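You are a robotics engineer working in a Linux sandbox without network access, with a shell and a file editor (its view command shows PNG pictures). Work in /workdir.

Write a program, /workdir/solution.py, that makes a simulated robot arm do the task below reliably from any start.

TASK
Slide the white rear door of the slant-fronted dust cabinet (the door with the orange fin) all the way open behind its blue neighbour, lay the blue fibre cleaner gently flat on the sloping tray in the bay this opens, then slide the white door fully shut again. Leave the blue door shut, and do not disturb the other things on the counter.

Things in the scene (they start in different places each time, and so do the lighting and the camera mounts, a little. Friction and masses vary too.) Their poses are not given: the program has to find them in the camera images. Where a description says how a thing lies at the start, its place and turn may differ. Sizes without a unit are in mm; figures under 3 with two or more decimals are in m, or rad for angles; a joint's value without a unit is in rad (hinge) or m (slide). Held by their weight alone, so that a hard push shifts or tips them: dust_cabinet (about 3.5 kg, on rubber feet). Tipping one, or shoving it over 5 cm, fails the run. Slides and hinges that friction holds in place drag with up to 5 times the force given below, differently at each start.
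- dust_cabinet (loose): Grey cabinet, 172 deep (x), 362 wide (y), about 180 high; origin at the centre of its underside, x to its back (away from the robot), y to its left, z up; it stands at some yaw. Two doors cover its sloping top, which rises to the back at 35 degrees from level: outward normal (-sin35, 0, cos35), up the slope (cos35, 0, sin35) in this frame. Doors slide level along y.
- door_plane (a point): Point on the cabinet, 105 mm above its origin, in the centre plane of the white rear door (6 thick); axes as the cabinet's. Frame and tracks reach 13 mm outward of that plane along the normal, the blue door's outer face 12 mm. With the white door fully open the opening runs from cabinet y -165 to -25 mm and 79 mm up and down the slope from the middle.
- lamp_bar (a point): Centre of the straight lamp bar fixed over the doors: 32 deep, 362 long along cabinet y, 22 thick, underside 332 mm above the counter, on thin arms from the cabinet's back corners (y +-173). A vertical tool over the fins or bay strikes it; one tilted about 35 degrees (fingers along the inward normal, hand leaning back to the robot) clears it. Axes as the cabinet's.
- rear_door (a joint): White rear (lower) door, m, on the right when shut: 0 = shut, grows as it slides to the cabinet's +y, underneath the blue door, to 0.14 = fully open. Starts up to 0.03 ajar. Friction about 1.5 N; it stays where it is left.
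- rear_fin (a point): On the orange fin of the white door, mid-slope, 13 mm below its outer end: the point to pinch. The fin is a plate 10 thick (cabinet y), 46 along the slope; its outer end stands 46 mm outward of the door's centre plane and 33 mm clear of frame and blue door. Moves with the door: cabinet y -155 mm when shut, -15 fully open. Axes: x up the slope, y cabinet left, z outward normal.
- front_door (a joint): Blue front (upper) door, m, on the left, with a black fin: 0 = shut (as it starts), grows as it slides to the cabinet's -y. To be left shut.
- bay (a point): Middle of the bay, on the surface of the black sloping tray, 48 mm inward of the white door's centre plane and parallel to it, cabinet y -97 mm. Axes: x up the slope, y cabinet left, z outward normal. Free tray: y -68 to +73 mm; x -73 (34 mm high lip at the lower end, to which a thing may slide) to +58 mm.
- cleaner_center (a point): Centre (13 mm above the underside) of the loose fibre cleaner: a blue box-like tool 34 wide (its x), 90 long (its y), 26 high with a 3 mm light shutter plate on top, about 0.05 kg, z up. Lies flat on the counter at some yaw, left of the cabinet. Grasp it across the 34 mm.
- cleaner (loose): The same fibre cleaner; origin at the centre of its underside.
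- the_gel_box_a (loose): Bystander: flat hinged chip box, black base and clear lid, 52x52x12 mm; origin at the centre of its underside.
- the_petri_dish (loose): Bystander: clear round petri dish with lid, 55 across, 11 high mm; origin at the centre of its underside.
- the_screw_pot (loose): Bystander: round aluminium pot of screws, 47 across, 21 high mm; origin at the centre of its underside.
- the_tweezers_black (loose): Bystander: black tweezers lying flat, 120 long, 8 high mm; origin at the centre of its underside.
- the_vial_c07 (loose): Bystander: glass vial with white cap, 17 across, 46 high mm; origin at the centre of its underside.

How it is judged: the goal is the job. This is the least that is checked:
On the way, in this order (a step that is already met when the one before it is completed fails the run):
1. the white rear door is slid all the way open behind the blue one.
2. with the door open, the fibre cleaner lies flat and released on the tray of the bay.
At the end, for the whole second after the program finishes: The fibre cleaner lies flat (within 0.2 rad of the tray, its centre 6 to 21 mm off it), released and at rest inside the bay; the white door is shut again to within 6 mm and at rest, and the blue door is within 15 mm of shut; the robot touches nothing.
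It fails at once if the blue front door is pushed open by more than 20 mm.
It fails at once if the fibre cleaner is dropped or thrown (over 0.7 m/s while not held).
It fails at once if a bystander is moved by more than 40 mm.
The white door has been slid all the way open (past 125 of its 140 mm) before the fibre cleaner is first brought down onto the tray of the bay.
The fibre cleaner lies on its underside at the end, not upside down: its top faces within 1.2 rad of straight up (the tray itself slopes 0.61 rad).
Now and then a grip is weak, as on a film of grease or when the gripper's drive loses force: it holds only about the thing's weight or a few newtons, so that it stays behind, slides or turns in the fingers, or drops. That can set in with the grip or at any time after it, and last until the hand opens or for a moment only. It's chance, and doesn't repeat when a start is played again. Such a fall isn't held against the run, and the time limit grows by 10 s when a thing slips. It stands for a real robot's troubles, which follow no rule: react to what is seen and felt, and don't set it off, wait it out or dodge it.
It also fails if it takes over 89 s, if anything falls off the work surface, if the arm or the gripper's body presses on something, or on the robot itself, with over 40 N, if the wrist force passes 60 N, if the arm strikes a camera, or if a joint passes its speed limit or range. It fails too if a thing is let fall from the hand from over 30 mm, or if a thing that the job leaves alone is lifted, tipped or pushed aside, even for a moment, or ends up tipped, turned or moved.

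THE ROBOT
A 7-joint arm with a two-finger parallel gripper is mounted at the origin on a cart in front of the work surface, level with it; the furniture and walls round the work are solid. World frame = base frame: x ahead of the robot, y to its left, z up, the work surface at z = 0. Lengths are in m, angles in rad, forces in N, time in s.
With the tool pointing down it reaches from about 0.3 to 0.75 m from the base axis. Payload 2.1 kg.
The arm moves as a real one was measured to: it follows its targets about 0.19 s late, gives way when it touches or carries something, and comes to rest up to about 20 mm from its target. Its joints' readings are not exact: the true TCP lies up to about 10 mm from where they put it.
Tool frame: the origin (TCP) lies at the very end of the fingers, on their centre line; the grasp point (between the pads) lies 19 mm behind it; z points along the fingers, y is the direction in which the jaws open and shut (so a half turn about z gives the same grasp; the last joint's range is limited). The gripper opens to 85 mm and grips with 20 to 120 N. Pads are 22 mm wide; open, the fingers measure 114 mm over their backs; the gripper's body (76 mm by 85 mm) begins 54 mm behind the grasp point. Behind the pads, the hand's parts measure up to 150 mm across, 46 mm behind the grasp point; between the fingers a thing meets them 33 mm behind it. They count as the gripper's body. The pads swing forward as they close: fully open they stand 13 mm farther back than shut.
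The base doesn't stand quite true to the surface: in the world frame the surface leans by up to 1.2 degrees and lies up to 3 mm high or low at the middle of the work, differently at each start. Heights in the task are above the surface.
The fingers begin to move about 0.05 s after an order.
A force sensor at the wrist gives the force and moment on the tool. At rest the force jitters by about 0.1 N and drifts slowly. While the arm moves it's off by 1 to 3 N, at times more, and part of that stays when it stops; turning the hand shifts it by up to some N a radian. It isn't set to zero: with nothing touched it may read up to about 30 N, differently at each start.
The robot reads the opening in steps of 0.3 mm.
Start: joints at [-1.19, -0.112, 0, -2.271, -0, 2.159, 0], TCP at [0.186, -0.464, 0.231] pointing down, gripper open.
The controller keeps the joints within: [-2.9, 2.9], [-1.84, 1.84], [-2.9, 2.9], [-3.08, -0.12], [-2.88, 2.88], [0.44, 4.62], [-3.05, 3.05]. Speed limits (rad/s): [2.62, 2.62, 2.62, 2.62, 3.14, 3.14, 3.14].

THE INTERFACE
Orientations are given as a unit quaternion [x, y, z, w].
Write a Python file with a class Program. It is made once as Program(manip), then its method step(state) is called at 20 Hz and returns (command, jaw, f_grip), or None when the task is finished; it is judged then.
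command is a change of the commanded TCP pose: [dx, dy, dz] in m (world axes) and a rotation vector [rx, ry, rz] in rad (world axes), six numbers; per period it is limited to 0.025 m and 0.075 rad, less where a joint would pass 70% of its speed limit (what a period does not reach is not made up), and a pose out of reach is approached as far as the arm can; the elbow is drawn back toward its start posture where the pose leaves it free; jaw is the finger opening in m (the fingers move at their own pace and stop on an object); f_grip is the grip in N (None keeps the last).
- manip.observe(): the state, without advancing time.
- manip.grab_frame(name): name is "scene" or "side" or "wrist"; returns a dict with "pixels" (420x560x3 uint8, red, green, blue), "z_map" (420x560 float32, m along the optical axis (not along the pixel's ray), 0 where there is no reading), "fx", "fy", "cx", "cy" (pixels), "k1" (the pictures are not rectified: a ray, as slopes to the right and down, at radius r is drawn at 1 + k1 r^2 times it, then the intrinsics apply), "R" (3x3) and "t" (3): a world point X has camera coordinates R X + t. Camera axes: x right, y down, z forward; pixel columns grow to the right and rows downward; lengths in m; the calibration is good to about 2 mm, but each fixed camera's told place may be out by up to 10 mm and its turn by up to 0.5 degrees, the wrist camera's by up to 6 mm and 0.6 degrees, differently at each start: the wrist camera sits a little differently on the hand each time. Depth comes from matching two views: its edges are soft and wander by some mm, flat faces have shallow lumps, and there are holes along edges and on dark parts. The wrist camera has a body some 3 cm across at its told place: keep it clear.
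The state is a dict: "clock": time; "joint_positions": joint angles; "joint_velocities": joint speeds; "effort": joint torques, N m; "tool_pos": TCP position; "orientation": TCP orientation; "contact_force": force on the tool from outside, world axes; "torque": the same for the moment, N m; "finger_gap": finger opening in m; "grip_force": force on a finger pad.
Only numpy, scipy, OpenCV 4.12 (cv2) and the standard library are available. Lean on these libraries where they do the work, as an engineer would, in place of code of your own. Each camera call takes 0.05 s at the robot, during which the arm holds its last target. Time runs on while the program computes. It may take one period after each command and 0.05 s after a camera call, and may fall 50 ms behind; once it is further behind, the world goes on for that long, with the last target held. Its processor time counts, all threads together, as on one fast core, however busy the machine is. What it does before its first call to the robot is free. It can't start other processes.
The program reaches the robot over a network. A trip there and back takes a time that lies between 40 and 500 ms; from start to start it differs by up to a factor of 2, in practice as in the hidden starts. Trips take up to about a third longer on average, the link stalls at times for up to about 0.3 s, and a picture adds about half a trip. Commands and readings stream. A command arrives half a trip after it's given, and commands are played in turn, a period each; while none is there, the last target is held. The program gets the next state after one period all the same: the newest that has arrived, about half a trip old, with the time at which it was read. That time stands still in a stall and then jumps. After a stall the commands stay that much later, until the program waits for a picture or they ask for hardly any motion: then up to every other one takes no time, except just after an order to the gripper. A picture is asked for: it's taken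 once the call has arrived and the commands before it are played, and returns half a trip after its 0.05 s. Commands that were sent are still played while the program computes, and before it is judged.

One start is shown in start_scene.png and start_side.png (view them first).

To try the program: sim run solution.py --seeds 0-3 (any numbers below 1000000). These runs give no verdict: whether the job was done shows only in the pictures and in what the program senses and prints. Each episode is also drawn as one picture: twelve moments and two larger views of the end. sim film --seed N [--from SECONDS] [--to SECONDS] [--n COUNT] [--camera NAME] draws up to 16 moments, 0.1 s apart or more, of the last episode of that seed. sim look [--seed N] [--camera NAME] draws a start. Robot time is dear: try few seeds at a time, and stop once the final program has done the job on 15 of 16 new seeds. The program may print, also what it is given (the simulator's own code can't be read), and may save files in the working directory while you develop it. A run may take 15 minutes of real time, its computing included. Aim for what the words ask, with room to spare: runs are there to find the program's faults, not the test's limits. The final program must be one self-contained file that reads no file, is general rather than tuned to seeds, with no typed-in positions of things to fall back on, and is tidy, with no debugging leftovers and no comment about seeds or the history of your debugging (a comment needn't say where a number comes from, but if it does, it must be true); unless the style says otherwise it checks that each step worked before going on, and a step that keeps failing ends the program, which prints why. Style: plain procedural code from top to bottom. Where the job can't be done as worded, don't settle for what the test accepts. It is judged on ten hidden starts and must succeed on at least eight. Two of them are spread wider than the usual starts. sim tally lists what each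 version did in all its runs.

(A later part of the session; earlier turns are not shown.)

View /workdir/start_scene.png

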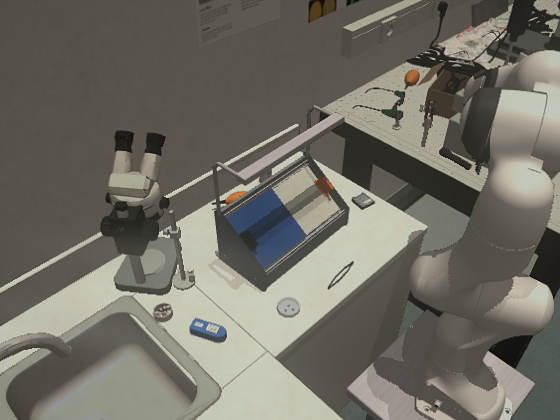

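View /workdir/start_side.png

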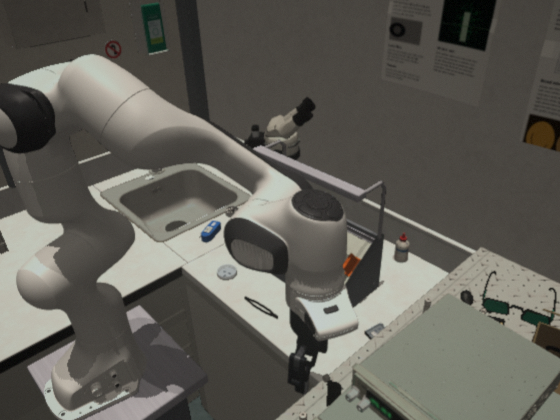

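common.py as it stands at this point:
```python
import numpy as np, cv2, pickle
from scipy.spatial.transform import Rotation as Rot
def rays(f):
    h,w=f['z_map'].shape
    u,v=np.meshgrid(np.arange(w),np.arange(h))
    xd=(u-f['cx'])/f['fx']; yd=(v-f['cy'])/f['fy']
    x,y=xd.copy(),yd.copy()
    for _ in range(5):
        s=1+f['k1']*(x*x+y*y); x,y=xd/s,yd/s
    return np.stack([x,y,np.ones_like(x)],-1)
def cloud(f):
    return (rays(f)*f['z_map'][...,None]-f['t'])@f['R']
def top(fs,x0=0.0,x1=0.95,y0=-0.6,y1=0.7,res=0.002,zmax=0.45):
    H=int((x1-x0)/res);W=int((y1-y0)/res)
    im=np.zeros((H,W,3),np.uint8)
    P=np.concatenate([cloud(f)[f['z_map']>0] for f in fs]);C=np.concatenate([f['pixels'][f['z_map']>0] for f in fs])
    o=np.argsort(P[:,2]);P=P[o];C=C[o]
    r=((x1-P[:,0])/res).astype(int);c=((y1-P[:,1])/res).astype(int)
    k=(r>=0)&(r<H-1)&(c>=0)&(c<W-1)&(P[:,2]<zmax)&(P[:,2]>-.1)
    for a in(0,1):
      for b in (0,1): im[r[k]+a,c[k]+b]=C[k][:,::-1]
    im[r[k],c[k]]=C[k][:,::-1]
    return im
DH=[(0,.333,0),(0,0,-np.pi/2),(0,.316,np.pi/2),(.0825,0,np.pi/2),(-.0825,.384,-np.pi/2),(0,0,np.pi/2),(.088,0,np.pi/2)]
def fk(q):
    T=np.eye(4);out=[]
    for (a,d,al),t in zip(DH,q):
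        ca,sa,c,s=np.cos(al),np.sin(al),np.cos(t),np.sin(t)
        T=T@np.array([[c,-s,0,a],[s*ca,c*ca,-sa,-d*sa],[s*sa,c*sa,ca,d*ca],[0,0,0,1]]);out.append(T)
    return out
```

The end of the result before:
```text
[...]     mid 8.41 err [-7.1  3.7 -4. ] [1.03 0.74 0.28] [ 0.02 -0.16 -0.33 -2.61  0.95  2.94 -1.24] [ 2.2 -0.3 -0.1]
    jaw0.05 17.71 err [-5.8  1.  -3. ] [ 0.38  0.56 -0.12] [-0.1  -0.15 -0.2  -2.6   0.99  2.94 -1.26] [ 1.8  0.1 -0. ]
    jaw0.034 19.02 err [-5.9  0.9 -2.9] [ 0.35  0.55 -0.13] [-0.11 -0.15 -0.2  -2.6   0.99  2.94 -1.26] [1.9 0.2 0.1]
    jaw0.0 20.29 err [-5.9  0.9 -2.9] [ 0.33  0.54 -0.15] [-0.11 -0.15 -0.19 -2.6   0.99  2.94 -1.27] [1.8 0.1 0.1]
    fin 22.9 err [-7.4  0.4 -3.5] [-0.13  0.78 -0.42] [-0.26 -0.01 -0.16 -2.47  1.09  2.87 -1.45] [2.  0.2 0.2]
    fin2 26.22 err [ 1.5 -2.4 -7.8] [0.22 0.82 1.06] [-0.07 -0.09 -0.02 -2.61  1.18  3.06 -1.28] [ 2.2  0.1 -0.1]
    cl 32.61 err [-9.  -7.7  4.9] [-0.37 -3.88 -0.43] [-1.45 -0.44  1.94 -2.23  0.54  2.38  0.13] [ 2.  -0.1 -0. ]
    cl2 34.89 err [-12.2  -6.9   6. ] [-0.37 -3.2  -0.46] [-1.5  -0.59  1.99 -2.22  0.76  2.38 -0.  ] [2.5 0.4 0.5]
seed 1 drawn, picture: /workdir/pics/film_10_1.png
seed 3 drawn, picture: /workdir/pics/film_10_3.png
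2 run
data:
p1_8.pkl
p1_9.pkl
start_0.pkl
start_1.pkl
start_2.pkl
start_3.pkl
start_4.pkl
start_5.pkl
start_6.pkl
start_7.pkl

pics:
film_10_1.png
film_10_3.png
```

View /workdir/pics/film_10_1.png

```bash
cd /workdir; python3 - <<'E'
from common import *
np.set_printoptions(precision=2,suppress=True,linewidth=200)
log,fr=pickle.load(open('data/p1_8.pkl','rb'))
ims=[f['pixels'][...,::-1] for t,n,f,s in fr if t!='start']
print([(t,n) for t,n,f,s in fr])
ims=ims[:9]+ims[9:11]+ims[-1:]
cv2.imwrite('a.png',np.vstack([np.hstack(ims[i:i+3]) for i in (0,3,6,9)]))
for st,p,q,j in log[::4]:
    print(round(st['clock'],2),p*1e3,(st['tool_pos']-p)*1e3,st['joint_positions'],st['contact_force'],round(st['finger_gap']*1e3,1))
E
```

View /workdir/a.png

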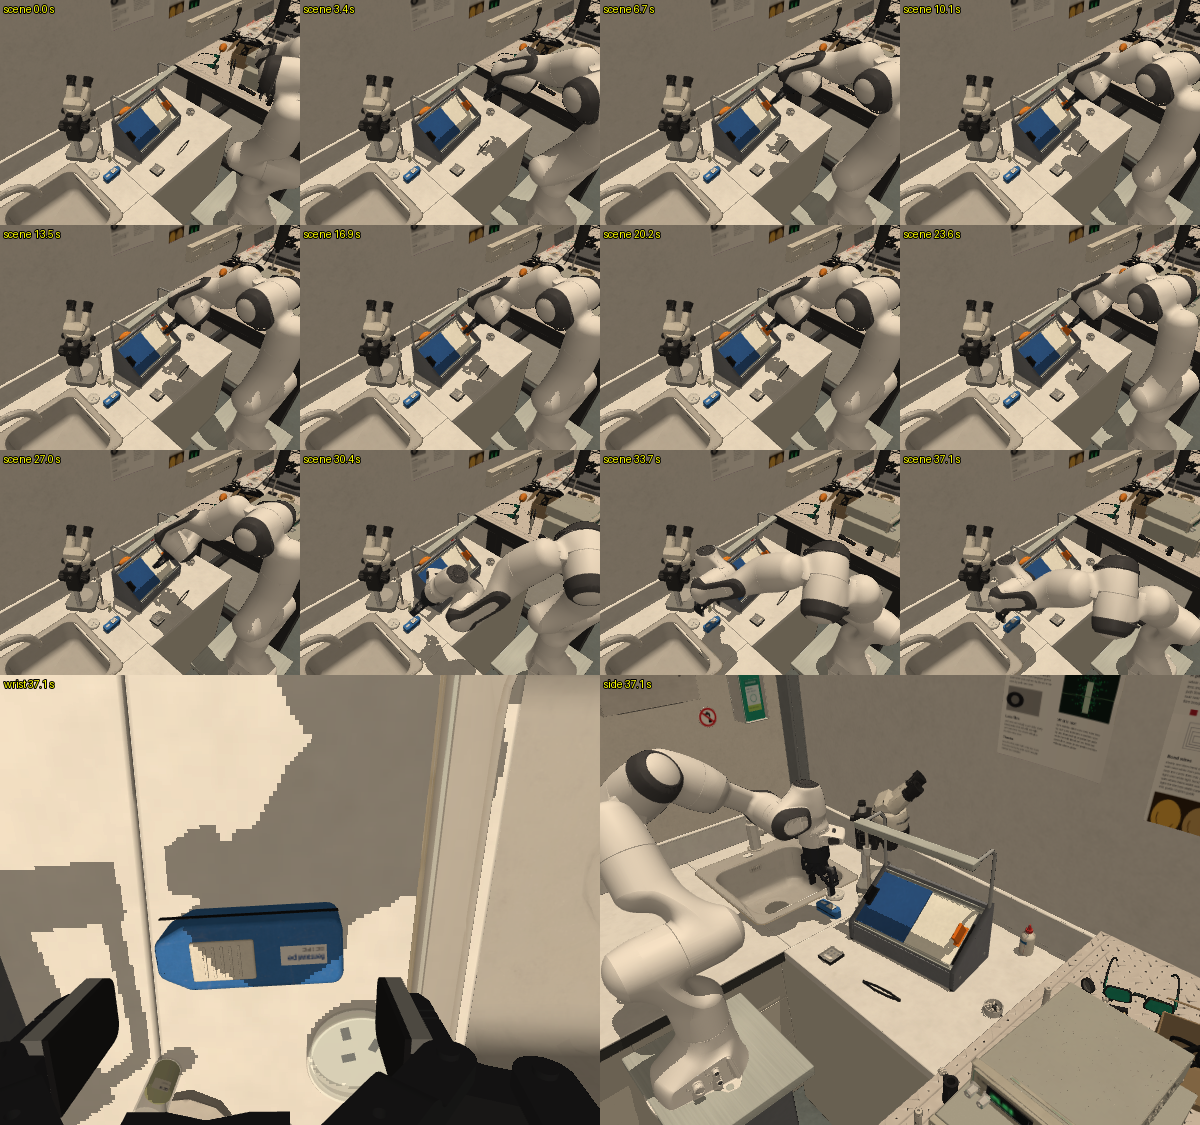

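```text
[('start', 'scene'), ('far', 'wrist'), ('far', 'scene'), ('far', 'side'), ('mid', 'wrist'), ('jaw0.05', 'wrist'), ('jaw0.034', 'wrist'), ('jaw0.0', 'wrist'), ('fin', 'wrist'), ('fin', 'side'), ('fin2', 'wrist'), ('cl', 'wrist'), ('cl', 'scene'), ('cl', 'side'), ('cl2', 'wrist')]
0.0 [ 185.2  -461.17  227.1 ] [-0.36 -0.44 -0.51] [-1.19 -0.11  0.   -2.28  0.    2.16  0.  ] [2.16 0.07 0.36] 85.5
0.39 [ 192.65 -452.23  237.53] [ -7.81  -9.38 -10.94] [-1.19 -0.11  0.   -2.28 -0.    2.16  0.  ] [2.15 0.08 0.4 ] 85.5
0.6 [ 206.1  -436.09  256.36] [-21.08 -25.44 -29.77] [-1.19 -0.11  0.   -2.28  0.    2.16  0.  ] [1.77 0.26 0.47] 84.9
0.79 [ 220.75 -418.51  276.87] [-30.45 -39.7  -47.83] [-1.19 -0.11  0.01 -2.28 -0.    2.15  0.01] [ 1.11 -0.1  -1.64] 84.9
0.99 [ 231.8  -405.25  292.34] [-27.98 -39.   -48.28] [-1.17 -0.15  0.03 -2.28  0.    2.11  0.04] [ 2.4  0.3 -0.5] 84.9
1.2 [ 235.13 -401.34  296.53] [-15.73 -24.11 -28.74] [-1.15 -0.21  0.05 -2.27  0.    2.06  0.08] [ 2.12 -0.16 -0.32] 84.9
1.38 [ 241.72 -395.51  295.19] [-12.83 -16.97 -11.18] [-1.13 -0.24  0.07 -2.27  0.    2.02  0.11] [2.   0.05 1.6 ] 84.9
1.6 [ 255.87 -382.98  292.33] [-22.65 -23.23  -0.25] [-1.12 -0.26  0.07 -2.27  0.    2.01  0.12] [ 1.63 -0.43  1.04] 84.9
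1.78 [ 276.06 -365.11  288.23] [-37.48 -37.52   3.7 ] [-1.11 -0.26  0.07 -2.27  0.01  2.01  0.12] [ 2.09 -0.64  0.06] 84.9
2.0 [ 300.78 -343.23  283.22] [-45.76 -46.85   6.2 ] [-1.07 -0.28  0.07 -2.3   0.03  2.03  0.08] [1.63 0.17 1.06] 84.9
2.19 [ 328.53 -318.67  277.6 ] [-52.86 -54.95   8.01] [-1.03 -0.32  0.07 -2.35  0.07  2.09  0.02] [ 1.69  0.3  -1.06] 84.9
2.4 [ 357.78 -292.77  271.67] [-55.67 -57.75   8.83] [-0.97 -0.36  0.07 -2.43  0.11  2.18 -0.06] [ 1.76 -0.96  2.98] 84.9
2.58 [ 387.04 -266.87  265.74] [-59.17 -60.18   9.43] [-0.9  -0.4   0.07 -2.49  0.16  2.26 -0.15] [ 2.74 -0.7  -1.72] 84.9
2.79 [ 414.78 -242.32  260.11] [-56.2  -55.97   8.39] [-0.82 -0.43  0.07 -2.56  0.22  2.37 -0.27] [ 2.46 -1.02  0.41] 84.9
3.0 [ 439.5  -220.43  255.1 ] [-51.18 -49.35   6.83] [-0.71 -0.44  0.05 -2.62  0.29  2.49 -0.4 ] [ 1.49  0.06 -0.69] 84.9
3.18 [ 459.69 -202.56  251.01] [-47.97 -43.18   6.73] [-0.61 -0.44  0.02 -2.66  0.36  2.58 -0.52] [ 1.27  0.44 -0.9 ] 84.9
3.4 [ 473.84 -190.04  248.14] [-38.15 -29.5    6.98] [-0.49 -0.43 -0.02 -2.69  0.45  2.68 -0.67] [ 1.07 -0.27 -0.39] 84.9
3.58 [ 480.43 -184.2   246.81] [-27.26 -18.04   4.76] [-0.39 -0.41 -0.07 -2.7   0.52  2.74 -0.79] [0.81 0.43 0.34] 84.9
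3.78 [ 480.73 -183.94  246.75] [-13.89  -5.23  -0.1 ] [-0.29 -0.38 -0.12 -2.7   0.59  2.8  -0.9 ] [2.82 0.   0.61] 84.9
3.99 [ 480.73 -183.94  246.75] [-7.64  1.51 -4.22] [-0.24 -0.37 -0.16 -2.7   0.63  2.82 -0.96] [2.44 0.01 0.03] 84.9
4.16 [ 480.73 -183.94  246.75] [-6.91  1.94 -4.9 ] [-0.22 -0.36 -0.17 -2.7   0.63  2.83 -0.97] [ 2.14 -0.11  0.18] 84.9
4.38 [ 480.73 -183.94  246.75] [-6.9   1.37 -4.86] [-0.22 -0.36 -0.18 -2.7   0.63  2.83 -0.98] [ 1.88 -0.21  0.24] 84.9
4.6 [ 480.73 -183.94  246.75] [-6.63  1.52 -4.8 ] [-0.21 -0.36 -0.18 -2.7   0.63  2.83 -0.98] [ 1.79 -0.16  0.36] 84.9
4.8 [ 480.73 -183.94  246.75] [-6.41  1.63 -4.76] [-0.21 -0.36 -0.19 -2.7   0.63  2.83 -0.98] [ 1.69 -0.02 -0.06] 84.9
5.0 [ 480.73 -183.94  246.75] [-6.23  1.68 -4.73] [-0.2  -0.36 -0.19 -2.7   0.63  2.83 -0.98] [ 1.59  0.05 -0.07] 84.9
5.19 [ 480.98 -183.93  246.39] [-6.3   1.74 -4.35] [-0.2  -0.36 -0.2  -2.7   0.63  2.84 -0.98] [1.9 0.1 0.2] 84.9
6.25 [ 486.1  -183.79  239.07] [-11.12   1.73   3.  ] [-0.19 -0.36 -0.2  -2.7   0.63  2.84 -0.98] [ 1.81 -0.11  0.12] 84.9
6.45 [ 495.36 -183.53  225.85] [-20.02   1.56  16.24] [-0.18 -0.36 -0.21 -2.7   0.63  2.84 -0.98] [ 1.85 -0.08  0.37] 84.9
6.66 [ 505.43 -183.24  211.45] [-27.72   2.18  25.82] [-0.15 -0.35 -0.23 -2.7   0.64  2.86 -0.99] [1.85 1.28 0.11] 84.9
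6.85 [ 513.04 -183.03  200.58] [-29.33   4.27  24.88] [-0.1  -0.31 -0.27 -2.69  0.71  2.89 -1.04] [ 1.51  0.17 -0.58] 84.9
7.05 [ 515.13 -182.97  197.6 ] [-22.62   5.29  13.85] [-0.03 -0.25 -0.31 -2.67  0.8   2.92 -1.12] [2.7  0.02 0.19] 84.9
7.27 [ 515.13 -182.97  197.6 ] [-13.65   5.24   0.94] [ 0.02 -0.19 -0.33 -2.63  0.9   2.94 -1.2 ] [ 2.2  -0.03 -0.69] 84.9
7.47 [ 515.13 -182.97  197.6 ] [-9.14  3.85 -4.71] [ 0.02 -0.16 -0.34 -2.62  0.93  2.94 -1.23] [ 2.25  0.33 -0.01] 84.9
7.66 [ 515.13 -182.97  197.6 ] [-7.74  2.96 -4.61] [ 0.02 -0.16 -0.34 -2.61  0.94  2.94 -1.23] [ 1.83 -0.22  0.03] 84.9
7.86 [ 515.13 -182.97  197.6 ] [-7.43  2.79 -4.22] [ 0.02 -0.16 -0.34 -2.61  0.94  2.94 -1.23] [ 1.92 -0.03  0.08] 84.9
8.07 [ 515.13 -181.97  197.6 ] [-7.45  1.75 -4.21] [ 0.02 -0.16 -0.34 -2.61  0.94  2.94 -1.24] [ 2.15 -0.02  0.03] 84.9
8.6 [ 515.13 -180.97  197.6 ] [-7.07  1.69 -3.98] [ 0.02 -0.16 -0.33 -2.61  0.95  2.94 -1.24] [ 2.07 -0.07 -0.05] 84.9
8.81 [ 515.13 -180.97  197.6 ] [-6.82  2.38 -3.88] [ 0.02 -0.16 -0.32 -2.61  0.95  2.94 -1.24] [ 1.98 -0.3  -0.03] 84.9
9.02 [ 515.13 -180.97  197.6 ] [-6.35  3.68 -3.68] [ 0.01 -0.16 -0.32 -2.61  0.95  2.94 -1.24] [ 2.19  0.02 -0.21] 84.9
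9.21 [ 515.13 -179.97  197.6 ] [-6.39  2.52 -3.53] [ 0.01 -0.16 -0.31 -2.61  0.95  2.94 -1.24] [1.89 0.01 0.14] 84.9
9.42 [ 515.13 -178.97  197.6 ] [-6.44  1.34 -3.38] [-0.   -0.16 -0.3  -2.61  0.96  2.94 -1.24] [ 1.68  0.09 -0.  ] 84.9
9.61 [ 515.13 -178.97  197.6 ] [-6.17  2.07 -3.22] [-0.01 -0.16 -0.3  -2.61  0.96  2.94 -1.24] [ 1.72 -0.15  0.14] 84.9
9.81 [ 515.13 -178.97  197.6 ] [-5.71  3.36 -3.07] [-0.01 -0.16 -0.29 -2.61  0.96  2.94 -1.24] [ 1.94 -0.06  0.01] 84.9
10.0 [ 515.13 -177.97  197.6 ] [-5.76  2.23 -3.02] [-0.02 -0.15 -0.28 -2.61  0.96  2.94 -1.24] [ 1.89 -0.09 -0.13] 84.9
10.22 [ 515.13 -176.97  197.6 ] [-5.84  1.07 -3.01] [-0.02 -0.15 -0.28 -2.61  0.96  2.94 -1.24] [ 1.98 -0.05  0.14] 84.9
10.42 [ 515.13 -176.97  197.6 ] [-5.55  1.91 -2.93] [-0.02 -0.15 -0.27 -2.61  0.96  2.94 -1.24] [ 1.49 -0.27 -0.37] 84.9
10.62 [ 515.13 -176.97  197.6 ] [-5.12  3.15 -2.82] [-0.03 -0.15 -0.27 -2.61  0.96  2.94 -1.24] [ 1.61 -0.15 -0.08] 84.9
10.81 [ 515.13 -177.97  197.6 ] [-5.18  3.99 -2.78] [-0.03 -0.15 -0.26 -2.61  0.97  2.94 -1.24] [ 1.76  0.18 -0.  ] 84.9
11.02 [ 515.13 -178.97  197.6 ] [-5.24  4.85 -2.78] [-0.03 -0.15 -0.26 -2.61  0.97  2.94 -1.24] [1.86 0.07 0.11] 84.9
11.19 [ 515.13 -178.97  197.6 ] [-5.48  4.24 -2.87] [-0.04 -0.15 -0.26 -2.61  0.97  2.94 -1.24] [2.06 0.58 0.09] 84.9
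11.4 [ 515.13 -178.97  197.6 ] [-6.11  2.62 -3.07] [-0.04 -0.15 -0.26 -2.61  0.97  2.94 -1.25] [ 1.98  0.11 -0.3 ] 84.9
11.6 [ 515.13 -179.97  197.6 ] [-6.11  3.67 -3.07] [-0.05 -0.15 -0.25 -2.61  0.97  2.94 -1.25] [ 1.86 -0.16 -0.26] 84.9
11.78 [ 515.13 -180.97  197.6 ] [-6.08  4.8  -3.07] [-0.05 -0.15 -0.25 -2.61  0.97  2.94 -1.25] [ 1.89  0.06 -0.16] 84.9
12.01 [ 515.13 -180.97  197.6 ] [-6.37  4.09 -3.17] [-0.05 -0.15 -0.25 -2.61  0.97  2.94 -1.25] [ 2.15  0.06 -0.51] 84.9
12.22 [ 515.13 -180.97  197.6 ] [-7.02  2.44 -3.37] [-0.06 -0.15 -0.25 -2.61  0.97  2.94 -1.25] [ 1.75 -0.12 -0.02] 84.9
12.39 [ 515.13 -181.97  197.6 ] [-7.02  3.47 -3.37] [-0.06 -0.15 -0.24 -2.61  0.97  2.94 -1.25] [ 2.01  0.24 -0.03] 84.9
12.62 [ 515.13 -182.97  197.6 ] [-6.98  4.64 -3.38] [-0.06 -0.15 -0.24 -2.61  0.97  2.94 -1.25] [ 2.08  0.07 -0.07] 84.9
12.82 [ 515.13 -182.97  197.6 ] [-7.2   3.81 -3.42] [-0.07 -0.15 -0.24 -2.61  0.98  2.94 -1.25] [ 1.76  0.06 -0.18] 84.9
12.99 [ 515.13 -182.97  197.6 ] [-7.5   2.2  -3.45] [-0.07 -0.15 -0.24 -2.61  0.98  2.94 -1.26] [ 2.11  0.13 -0.22] 84.9
13.19 [ 515.13 -182.97  199.1 ] [-7.43  2.09 -4.98] [-0.07 -0.15 -0.23 -2.61  0.98  2.94 -1.26] [ 1.93  0.05 -0.29] 84.9
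13.41 [ 515.13 -182.97  200.6 ] [-7.35  2.25 -6.49] [-0.08 -0.15 -0.23 -2.61  0.98  2.94 -1.26] [ 1.98 -0.03 -0.28] 84.9
13.6 [ 515.13 -182.97  200.6 ] [-7.06  1.96 -6.04] [-0.08 -0.15 -0.23 -2.61  0.98  2.94 -1.26] [ 1.91 -0.04 -1.02] 84.9
13.8 [ 515.13 -182.97  200.6 ] [-6.31  1.34 -4.97] [-0.09 -0.15 -0.22 -2.61  0.98  2.94 -1.26] [ 1.68 -0.12  0.14] 84.9
14.01 [ 515.13 -182.97  202.1 ] [-6.26  1.25 -6.36] [-0.09 -0.15 -0.22 -2.6   0.98  2.94 -1.26] [ 1.9   0.11 -0.01] 84.9
14.21 [ 515.13 -182.97  203.6 ] [-6.26  1.24 -7.83] [-0.09 -0.15 -0.22 -2.6   0.98  2.94 -1.26] [1.84 0.05 0.01] 84.9
14.41 [ 515.13 -182.97  203.6 ] [-5.95  0.98 -7.37] [-0.09 -0.15 -0.21 -2.6   0.98  2.94 -1.26] [ 2.13  0.03 -0.09] 84.9
14.59 [ 515.13 -182.97  203.6 ] [-5.26  0.44 -6.4 ] [-0.1  -0.15 -0.21 -2.6   0.98  2.94 -1.26] [1.8  0.1  0.06] 84.9
14.81 [ 515.13 -182.97  202.1 ] [-5.19  0.36 -4.79] [-0.1  -0.15 -0.21 -2.6   0.98  2.94 -1.26] [ 1.65  0.05 -0.02] 84.9
14.93 [ 515.13 -182.97  200.6 ] [-5.19  0.37 -3.29] [-0.1  -0.15 -0.21 -2.6   0.98  2.94 -1.26] [ 1.67  0.13 -0.06] 84.9
15.22 [ 515.13 -182.97  200.6 ] [-5.19  0.37 -3.28] [-0.1  -0.15 -0.21 -2.6   0.98  2.94 -1.26] [ 1.66  0.09 -0.11] 84.9
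15.39 [ 515.13 -182.97  200.6 ] [-5.19  0.37 -3.28] [-0.1  -0.15 -0.21 -2.6   0.98  2.94 -1.26] [ 1.69  0.17 -0.06] 84.9
15.62 [ 515.13 -182.97  199.1 ] [-5.19  0.37 -1.78] [-0.1  -0.15 -0.21 -2.6   0.98  2.94 -1.26] [ 1.69  0.14 -0.03] 84.9
15.81 [ 515.13 -182.97  197.6 ] [-5.19  0.37 -0.28] [-0.1  -0.15 -0.21 -2.6   0.98  2.94 -1.26] [ 1.66  0.11 -0.08] 84.9
16.0 [ 515.13 -182.97  197.6 ] [-5.37  0.37 -0.85] [-0.1  -0.15 -0.21 -2.6   0.98  2.94 -1.26] [ 2.13 -0.24 -0.07] 84.9
16.22 [ 515.13 -182.97  197.6 ] [-5.94  0.38 -2.8 ] [-0.1  -0.15 -0.21 -2.6   0.98  2.94 -1.26] [ 2.06 -0.16  0.25] 84.9
16.41 [ 515.13 -182.97  197.6 ] [-6.01  0.43 -3.1 ] [-0.1  -0.15 -0.21 -2.6   0.98  2.94 -1.26] [ 1.67 -0.18  0.16] 84.9
16.61 [ 515.13 -182.97  197.6 ] [-5.92  0.71 -3.09] [-0.1  -0.15 -0.21 -2.6   0.98  2.94 -1.26] [1.88 0.11 0.11] 84.9
16.81 [ 515.13 -182.97  197.6 ] [-5.82  1.02 -3.09] [-0.1  -0.15 -0.21 -2.6   0.98  2.94 -1.26] [ 1.67 -0.06 -0.09] 63.4
17.0 [ 515.13 -182.97  197.6 ] [-5.79  1.11 -3.07] [-0.1  -0.15 -0.21 -2.6   0.99  2.94 -1.26] [1.72 0.03 0.16] 50.1
17.22 [ 515.13 -182.97  197.6 ] [-5.81  1.04 -3.05] [-0.1  -0.15 -0.2  -2.6   0.99  2.94 -1.26] [1.8  0.02 0.08] 50.1
17.41 [ 515.13 -182.97  197.6 ] [-5.82  1.02 -3.04] [-0.1  -0.15 -0.2  -2.6   0.99  2.94 -1.26] [1.8  0.01 0.15] 50.1
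17.89 [ 515.13 -182.97  197.6 ] [-5.83  0.99 -3.  ] [-0.1  -0.15 -0.2  -2.6   0.99  2.94 -1.26] [ 1.79 -0.06  0.11] 50.1
18.09 [ 515.13 -182.97  197.6 ] [-5.83  0.99 -2.99] [-0.1  -0.15 -0.2  -2.6   0.99  2.94 -1.26] [1.91 0.15 0.16] 34.0
18.32 [ 515.13 -182.97  197.6 ] [-5.84  0.98 -2.98] [-0.11 -0.15 -0.2  -2.6   0.99  2.94 -1.26] [1.92 0.11 0.11] 34.0
18.52 [ 515.13 -182.97  197.6 ] [-5.84  0.96 -2.96] [-0.11 -0.15 -0.2  -2.6   0.99  2.94 -1.26] [ 1.87 -0.09  0.22] 34.0
18.71 [ 515.13 -182.97  197.6 ] [-5.85  0.95 -2.95] [-0.11 -0.15 -0.2  -2.6   0.99  2.94 -1.26] [1.86 0.06 0.01] 34.0
19.23 [ 515.13 -182.97  197.6 ] [-5.86  0.93 -2.92] [-0.11 -0.15 -0.2  -2.6   0.99  2.94 -1.26] [ 1.81 -0.   -0.06] 34.0
19.42 [ 515.13 -182.97  197.6 ] [-5.86  0.92 -2.92] [-0.11 -0.15 -0.19 -2.6   0.99  2.94 -1.26] [ 2.02 -0.1   0.16] 8.2
19.62 [ 515.13 -182.97  197.6 ] [-5.86  0.92 -2.91] [-0.11 -0.15 -0.19 -2.6   0.99  2.94 -1.26] [1.89 0.11 0.14] 0.0
19.82 [ 515.13 -182.97  197.6 ] [-5.87  0.91 -2.9 ] [-0.11 -0.15 -0.19 -2.6   0.99  2.94 -1.27] [1.87 0.04 0.1 ] 0.0
20.02 [ 515.22 -183.4   197.48] [-5.97  1.33 -2.77] [-0.11 -0.15 -0.19 -2.6   0.99  2.94 -1.27] [2.03 0.17 0.13] 0.0
20.52 [ 517.18 -192.29  195.04] [-7.94 10.2  -0.31] [-0.11 -0.15 -0.19 -2.6   0.99  2.94 -1.27] [1.84 0.08 0.08] 0.0
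20.7 [ 520.72 -208.34  190.63] [-11.75  25.77   3.79] [-0.11 -0.14 -0.19 -2.6   0.99  2.94 -1.27] [ 1.35 -0.13  0.18] 25.8
20.89 [ 524.58 -225.81  185.83] [-15.49  37.45   7.25] [-0.12 -0.13 -0.19 -2.59  1.01  2.94 -1.29] [2.16 0.28 1.18] 49.8
21.12 [ 527.49 -239.    182.21] [-15.99  34.68   6.79] [-0.14 -0.1  -0.2  -2.56  1.04  2.92 -1.35] [2.12 0.64 0.35] 50.1
21.31 [ 528.29 -242.62  181.21] [-13.79  21.03   3.18] [-0.17 -0.06 -0.22 -2.52  1.07  2.9  -1.4 ] [ 1.98 -0.05 -0.82] 50.1
21.52 [ 528.29 -242.62  181.21] [-10.27   6.88  -1.26] [-0.19 -0.03 -0.22 -2.49  1.08  2.88 -1.43] [2.49 0.7  0.18] 50.1
21.71 [ 528.29 -242.62  181.21] [-8.49  0.79 -3.56] [-0.2  -0.01 -0.22 -2.47  1.09  2.87 -1.44] [2.3  0.08 0.36] 50.1
21.88 [ 528.29 -242.62  181.21] [-7.78  0.08 -3.74] [-0.21 -0.01 -0.21 -2.47  1.09  2.87 -1.45] [2.42 0.26 0.22] 50.1
22.11 [ 528.29 -242.62  181.21] [-7.35  0.62 -3.56] [-0.23 -0.01 -0.2  -2.47  1.09  2.87 -1.45] [ 2.43 -0.08  0.12] 50.1
22.27 [ 528.28 -242.36  181.21] [-7.37  0.32 -3.55] [-0.24 -0.01 -0.19 -2.47  1.09  2.87 -1.45] [2.   0.03 0.1 ] 50.1
23.08 [ 528.12 -236.61  181.21] [-7.26 -5.58 -3.53] [-0.26 -0.01 -0.16 -2.47  1.09  2.87 -1.45] [2.17 0.18 0.19] 50.1
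23.28 [ 527.78 -224.55  181.21] [ -6.65 -17.02  -3.54] [-0.26 -0.01 -0.16 -2.47  1.09  2.87 -1.45] [2.37 0.05 0.22] 50.1
23.49 [ 527.31 -207.88  181.21] [ -3.74 -28.27  -3.56] [-0.27 -0.01 -0.14 -2.47  1.09  2.87 -1.45] [ 2.18 -0.27 -0.2 ] 50.1
23.69 [ 526.75 -188.27  181.21] [  1.03 -36.23  -4.39] [-0.27 -0.01 -0.12 -2.47  1.11  2.87 -1.45] [ 1.73 -0.39  0.31] 50.1
23.89 [ 526.16 -167.4   181.21] [  3.09 -44.23  -7.66] [-0.27 -0.01 -0.09 -2.48  1.12  2.89 -1.45] [3.11 1.24 0.78] 50.1
24.09 [ 525.58 -146.96  181.21] [  3.88 -47.19  -9.22] [-0.25 -0.02 -0.06 -2.5   1.14  2.91 -1.43] [ 2.54  0.47 -0.62] 50.1
24.29 [ 525.07 -128.6   181.21] [  4.61 -43.79  -8.77] [-0.23 -0.04 -0.03 -2.53  1.15  2.95 -1.41] [1.97 0.08 0.38] 50.1
24.5 [ 524.65 -114.03  181.21] [  4.35 -36.38  -8.34] [-0.2  -0.06 -0.01 -2.55  1.17  2.98 -1.37] [1.39 0.2  1.3 ] 50.1
24.7 [ 524.4  -104.92  181.21] [  3.65 -27.11  -8.19] [-0.17 -0.07  0.01 -2.58  1.17  3.01 -1.34] [ 3.43 -1.53  0.78] 50.1
24.89 [ 524.33 -102.68  181.21] [  2.87 -15.38  -8.1 ] [-0.14 -0.08  0.02 -2.59  1.18  3.03 -1.32] [1.85 0.31 0.18] 50.1
25.09 [ 524.33 -102.68  181.21] [ 2.08 -6.19 -8.02] [-0.12 -0.09  0.02 -2.6   1.18  3.04 -1.3 ] [ 2.46  0.44 -0.03] 50.1
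25.3 [ 524.33 -102.68  181.21] [ 1.6  -2.76 -7.89] [-0.11 -0.09  0.02 -2.61  1.18  3.05 -1.29] [2.15 0.13 0.21] 50.1
25.5 [ 524.33 -102.68  181.21] [ 1.51 -2.23 -7.84] [-0.11 -0.09  0.02 -2.61  1.18  3.05 -1.29] [ 1.96 -0.07 -0.06] 50.1
25.68 [ 524.33 -102.68  181.21] [ 1.46 -2.4  -7.84] [-0.1  -0.09  0.01 -2.61  1.18  3.06 -1.29] [ 2.19 -0.13  0.2 ] 50.1
25.88 [ 523.87 -102.69  181.87] [ 1.91 -2.47 -8.48] [-0.09 -0.09 -0.   -2.61  1.18  3.06 -1.29] [ 2.08 -0.03  0.22] 50.1
26.42 [ 514.48 -102.95  195.29] [ 11.31  -2.02 -21.93] [-0.07 -0.09 -0.02 -2.61  1.18  3.06 -1.28] [ 2.17  0.07 -0.23] 50.1
26.61 [ 497.51 -103.43  219.53] [ 27.72  -1.58 -45.1 ] [-0.07 -0.09 -0.02 -2.61  1.17  3.06 -1.27] [ 2.36 -0.48 -0.17] 50.1
26.81 [ 479.03 -103.96  245.93] [ 42.86  -2.28 -61.71] [-0.08 -0.13 -0.02 -2.64  1.04  3.06 -1.16] [ 3.92  0.05 -0.29] 50.1
27.01 [ 465.1  -104.35  265.85] [ 46.28  -4.53 -59.29] [-0.15 -0.23  0.02 -2.69  0.86  3.02 -1.  ] [ 2.98 -0.74 -0.44] 50.1
27.21 [ 461.24 -103.78  271.19] [ 32.91  -5.72 -35.66] [-0.23 -0.36  0.05 -2.74  0.73  2.93 -0.88] [ 1.4   0.11 -0.74] 50.1
27.42 [460.62 -88.59 268.26] [ 15.55 -20.39  -7.77] [-0.28 -0.48  0.07 -2.78  0.65  2.85 -0.82] [2.36 0.64 0.19] 50.1
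27.58 [459.34 -56.79 262.11] [  8.22 -50.52   6.76] [-0.29 -0.53  0.07 -2.8   0.62  2.82 -0.79] [ 2.24 -0.45 -0.86] 69.1
27.8 [457.57 -12.81 253.62] [  5.29 -83.24  10.7 ] [-0.29 -0.55  0.1  -2.82  0.61  2.82 -0.75] [ 2.15 -1.36  0.44] 84.9
28.01 [455.48  38.93 243.62] [   6.11 -102.5    12.52] [-0.27 -0.56  0.17 -2.85  0.61  2.83 -0.67] [ 2.19 -0.48 -1.57] 84.9
28.2 [453.26  93.99 232.99] [   7.17 -114.14   15.39] [-0.24 -0.57  0.27 -2.87  0.61  2.87 -0.55] [ 2.79 -1.57 -1.36] 84.9
28.41 [451.09 147.95 222.57] [   5.82 -113.58   16.14] [-0.21 -0.57  0.42 -2.89  0.61  2.91 -0.39] [ 3.22 -0.19  0.57] 84.9
28.61 [449.14 196.36 213.21] [   1.56 -107.07   16.84] [-0.21 -0.57  0.59 -2.9   0.61  2.94 -0.22] [ 2.39 -0.84 -1.27] 84.9
28.82 [447.59 234.81 205.79] [ -6.72 -90.72  13.09] [-0.24 -0.57  0.79 -2.88  0.61  2.97 -0.05] [ 1.22  0.64 -0.56] 84.9
28.99 [446.62 258.85 201.14] [ -9.16 -75.22   9.89] [-0.3  -0.56  0.95 -2.85  0.57  2.97  0.1 ] [ 2.93 -0.34 -0.01] 84.9
29.18 [446.54 264.77 199.74] [ -9.9  -46.28   4.23] [-0.37 -0.55  1.08 -2.8   0.51  2.97  0.24] [ 1.48  0.09 -0.71] 84.9
29.41 [450.08 264.77 194.07] [-13.03 -16.62   4.22] [-0.44 -0.53  1.19 -2.75  0.43  2.97  0.36] [2.33 0.49 0.91] 84.9
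29.6 [457.18 264.77 182.72] [-18.78  -9.19  14.41] [-0.45 -0.52  1.2  -2.74  0.38  2.97  0.42] [ 1.85  0.37 -0.15] 84.9
29.82 [466.41 264.77 167.95] [-24.5   -9.27  24.23] [-0.48 -0.49  1.2  -2.72  0.31  2.96  0.45] [ 1.82  0.5  -0.63] 84.9
30.01 [476.35 264.77 152.05] [-28.99 -12.11  30.48] [-0.53 -0.43  1.21 -2.67  0.23  2.89  0.47] [1.4  0.   0.97] 84.9
30.21 [485.58 264.77 137.28] [-29.8  -15.22  29.76] [-0.65 -0.32  1.26 -2.59  0.12  2.79  0.51] [ 1.75 -0.98  0.57] 84.9
30.41 [492.68 264.77 125.93] [-30.17 -16.11  19.13] [-0.92 -0.19  1.49 -2.5  -0.03  2.71  0.58] [ 1.94 -1.44 -1.03] 84.9
30.61 [496.22 264.77 120.26] [-24.72 -12.16  20.26] [-1.26 -0.15  1.8  -2.43  0.08  2.63  0.49] [ 1.7  -1.63  0.82] 84.9
30.81 [496.38 264.77 120.  ] [-16.45  -9.15  20.48] [-1.45 -0.21  1.96 -2.33  0.27  2.51  0.32] [1.9  0.44 1.32] 84.9
31.02 [496.38 264.77 120.  ] [-12.82  -8.8   12.55] [-1.51 -0.3   2.   -2.27  0.39  2.44  0.24] [2.54 0.83 0.29] 84.9
31.18 [496.38 264.77 120.  ] [-11.59  -8.07   7.54] [-1.51 -0.34  2.   -2.26  0.43  2.42  0.21] [1.86 0.16 0.31] 84.9
31.41 [496.38 264.77 120.  ] [-10.48  -7.57   4.68] [-1.5  -0.38  1.99 -2.24  0.47  2.41  0.18] [ 1.96  0.23 -0.02] 84.9
31.62 [496.38 264.77 120.  ] [-10.02  -7.56   5.07] [-1.49 -0.4   1.97 -2.24  0.5   2.4   0.16] [2.02 0.11 0.25] 84.9
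32.71 [496.38 264.77 117.27] [-9.   -7.69  7.62] [-1.45 -0.44  1.94 -2.23  0.54  2.38  0.13] [ 2.08 -0.03 -0.04] 84.9
32.91 [496.38 264.77 107.32] [-9.08 -7.59 17.53] [-1.45 -0.44  1.94 -2.23  0.55  2.38  0.13] [ 1.91 -0.09  0.12] 84.9
33.1 [496.38 264.77  94.14] [-9.38 -6.79 29.14] [-1.45 -0.44  1.93 -2.23  0.56  2.38  0.12] [ 1.81 -0.01  0.43] 84.9
33.3 [496.38 264.77  82.03] [-9.94 -6.24 35.79] [-1.45 -0.47  1.94 -2.23  0.6   2.38  0.1 ] [ 2.26 -0.33  1.06] 84.9
33.5 [496.38 264.77  75.33] [-13.59  -4.8   30.33] [-1.47 -0.5   1.96 -2.23  0.65  2.38  0.07] [ 1.28 -0.4   1.7 ] 84.9
33.7 [496.38 264.77  75.  ] [-16.04  -6.24  17.46] [-1.49 -0.53  1.99 -2.23  0.69  2.38  0.04] [ 2.33  0.65 -0.44] 84.9
33.9 [496.38 264.77  75.  ] [-16.31  -8.21   9.79] [-1.5  -0.56  2.   -2.23  0.72  2.38  0.03] [ 1.8   0.29 -0.24] 84.9
34.09 [496.38 264.77  75.  ] [-15.28  -8.1    8.18] [-1.5  -0.57  2.   -2.23  0.73  2.38  0.02] [ 2.2  -0.16 -0.1 ] 84.9
34.3 [496.38 264.77  75.  ] [-14.37  -7.12   7.69] [-1.5  -0.57  2.   -2.23  0.74  2.38  0.01] [ 2.47 -0.08  0.22] 84.9
34.49 [496.38 264.77  75.  ] [-13.83  -6.71   6.99] [-1.5  -0.58  2.   -2.23  0.75  2.38  0.01] [2.04 0.17 0.04] 84.9
```

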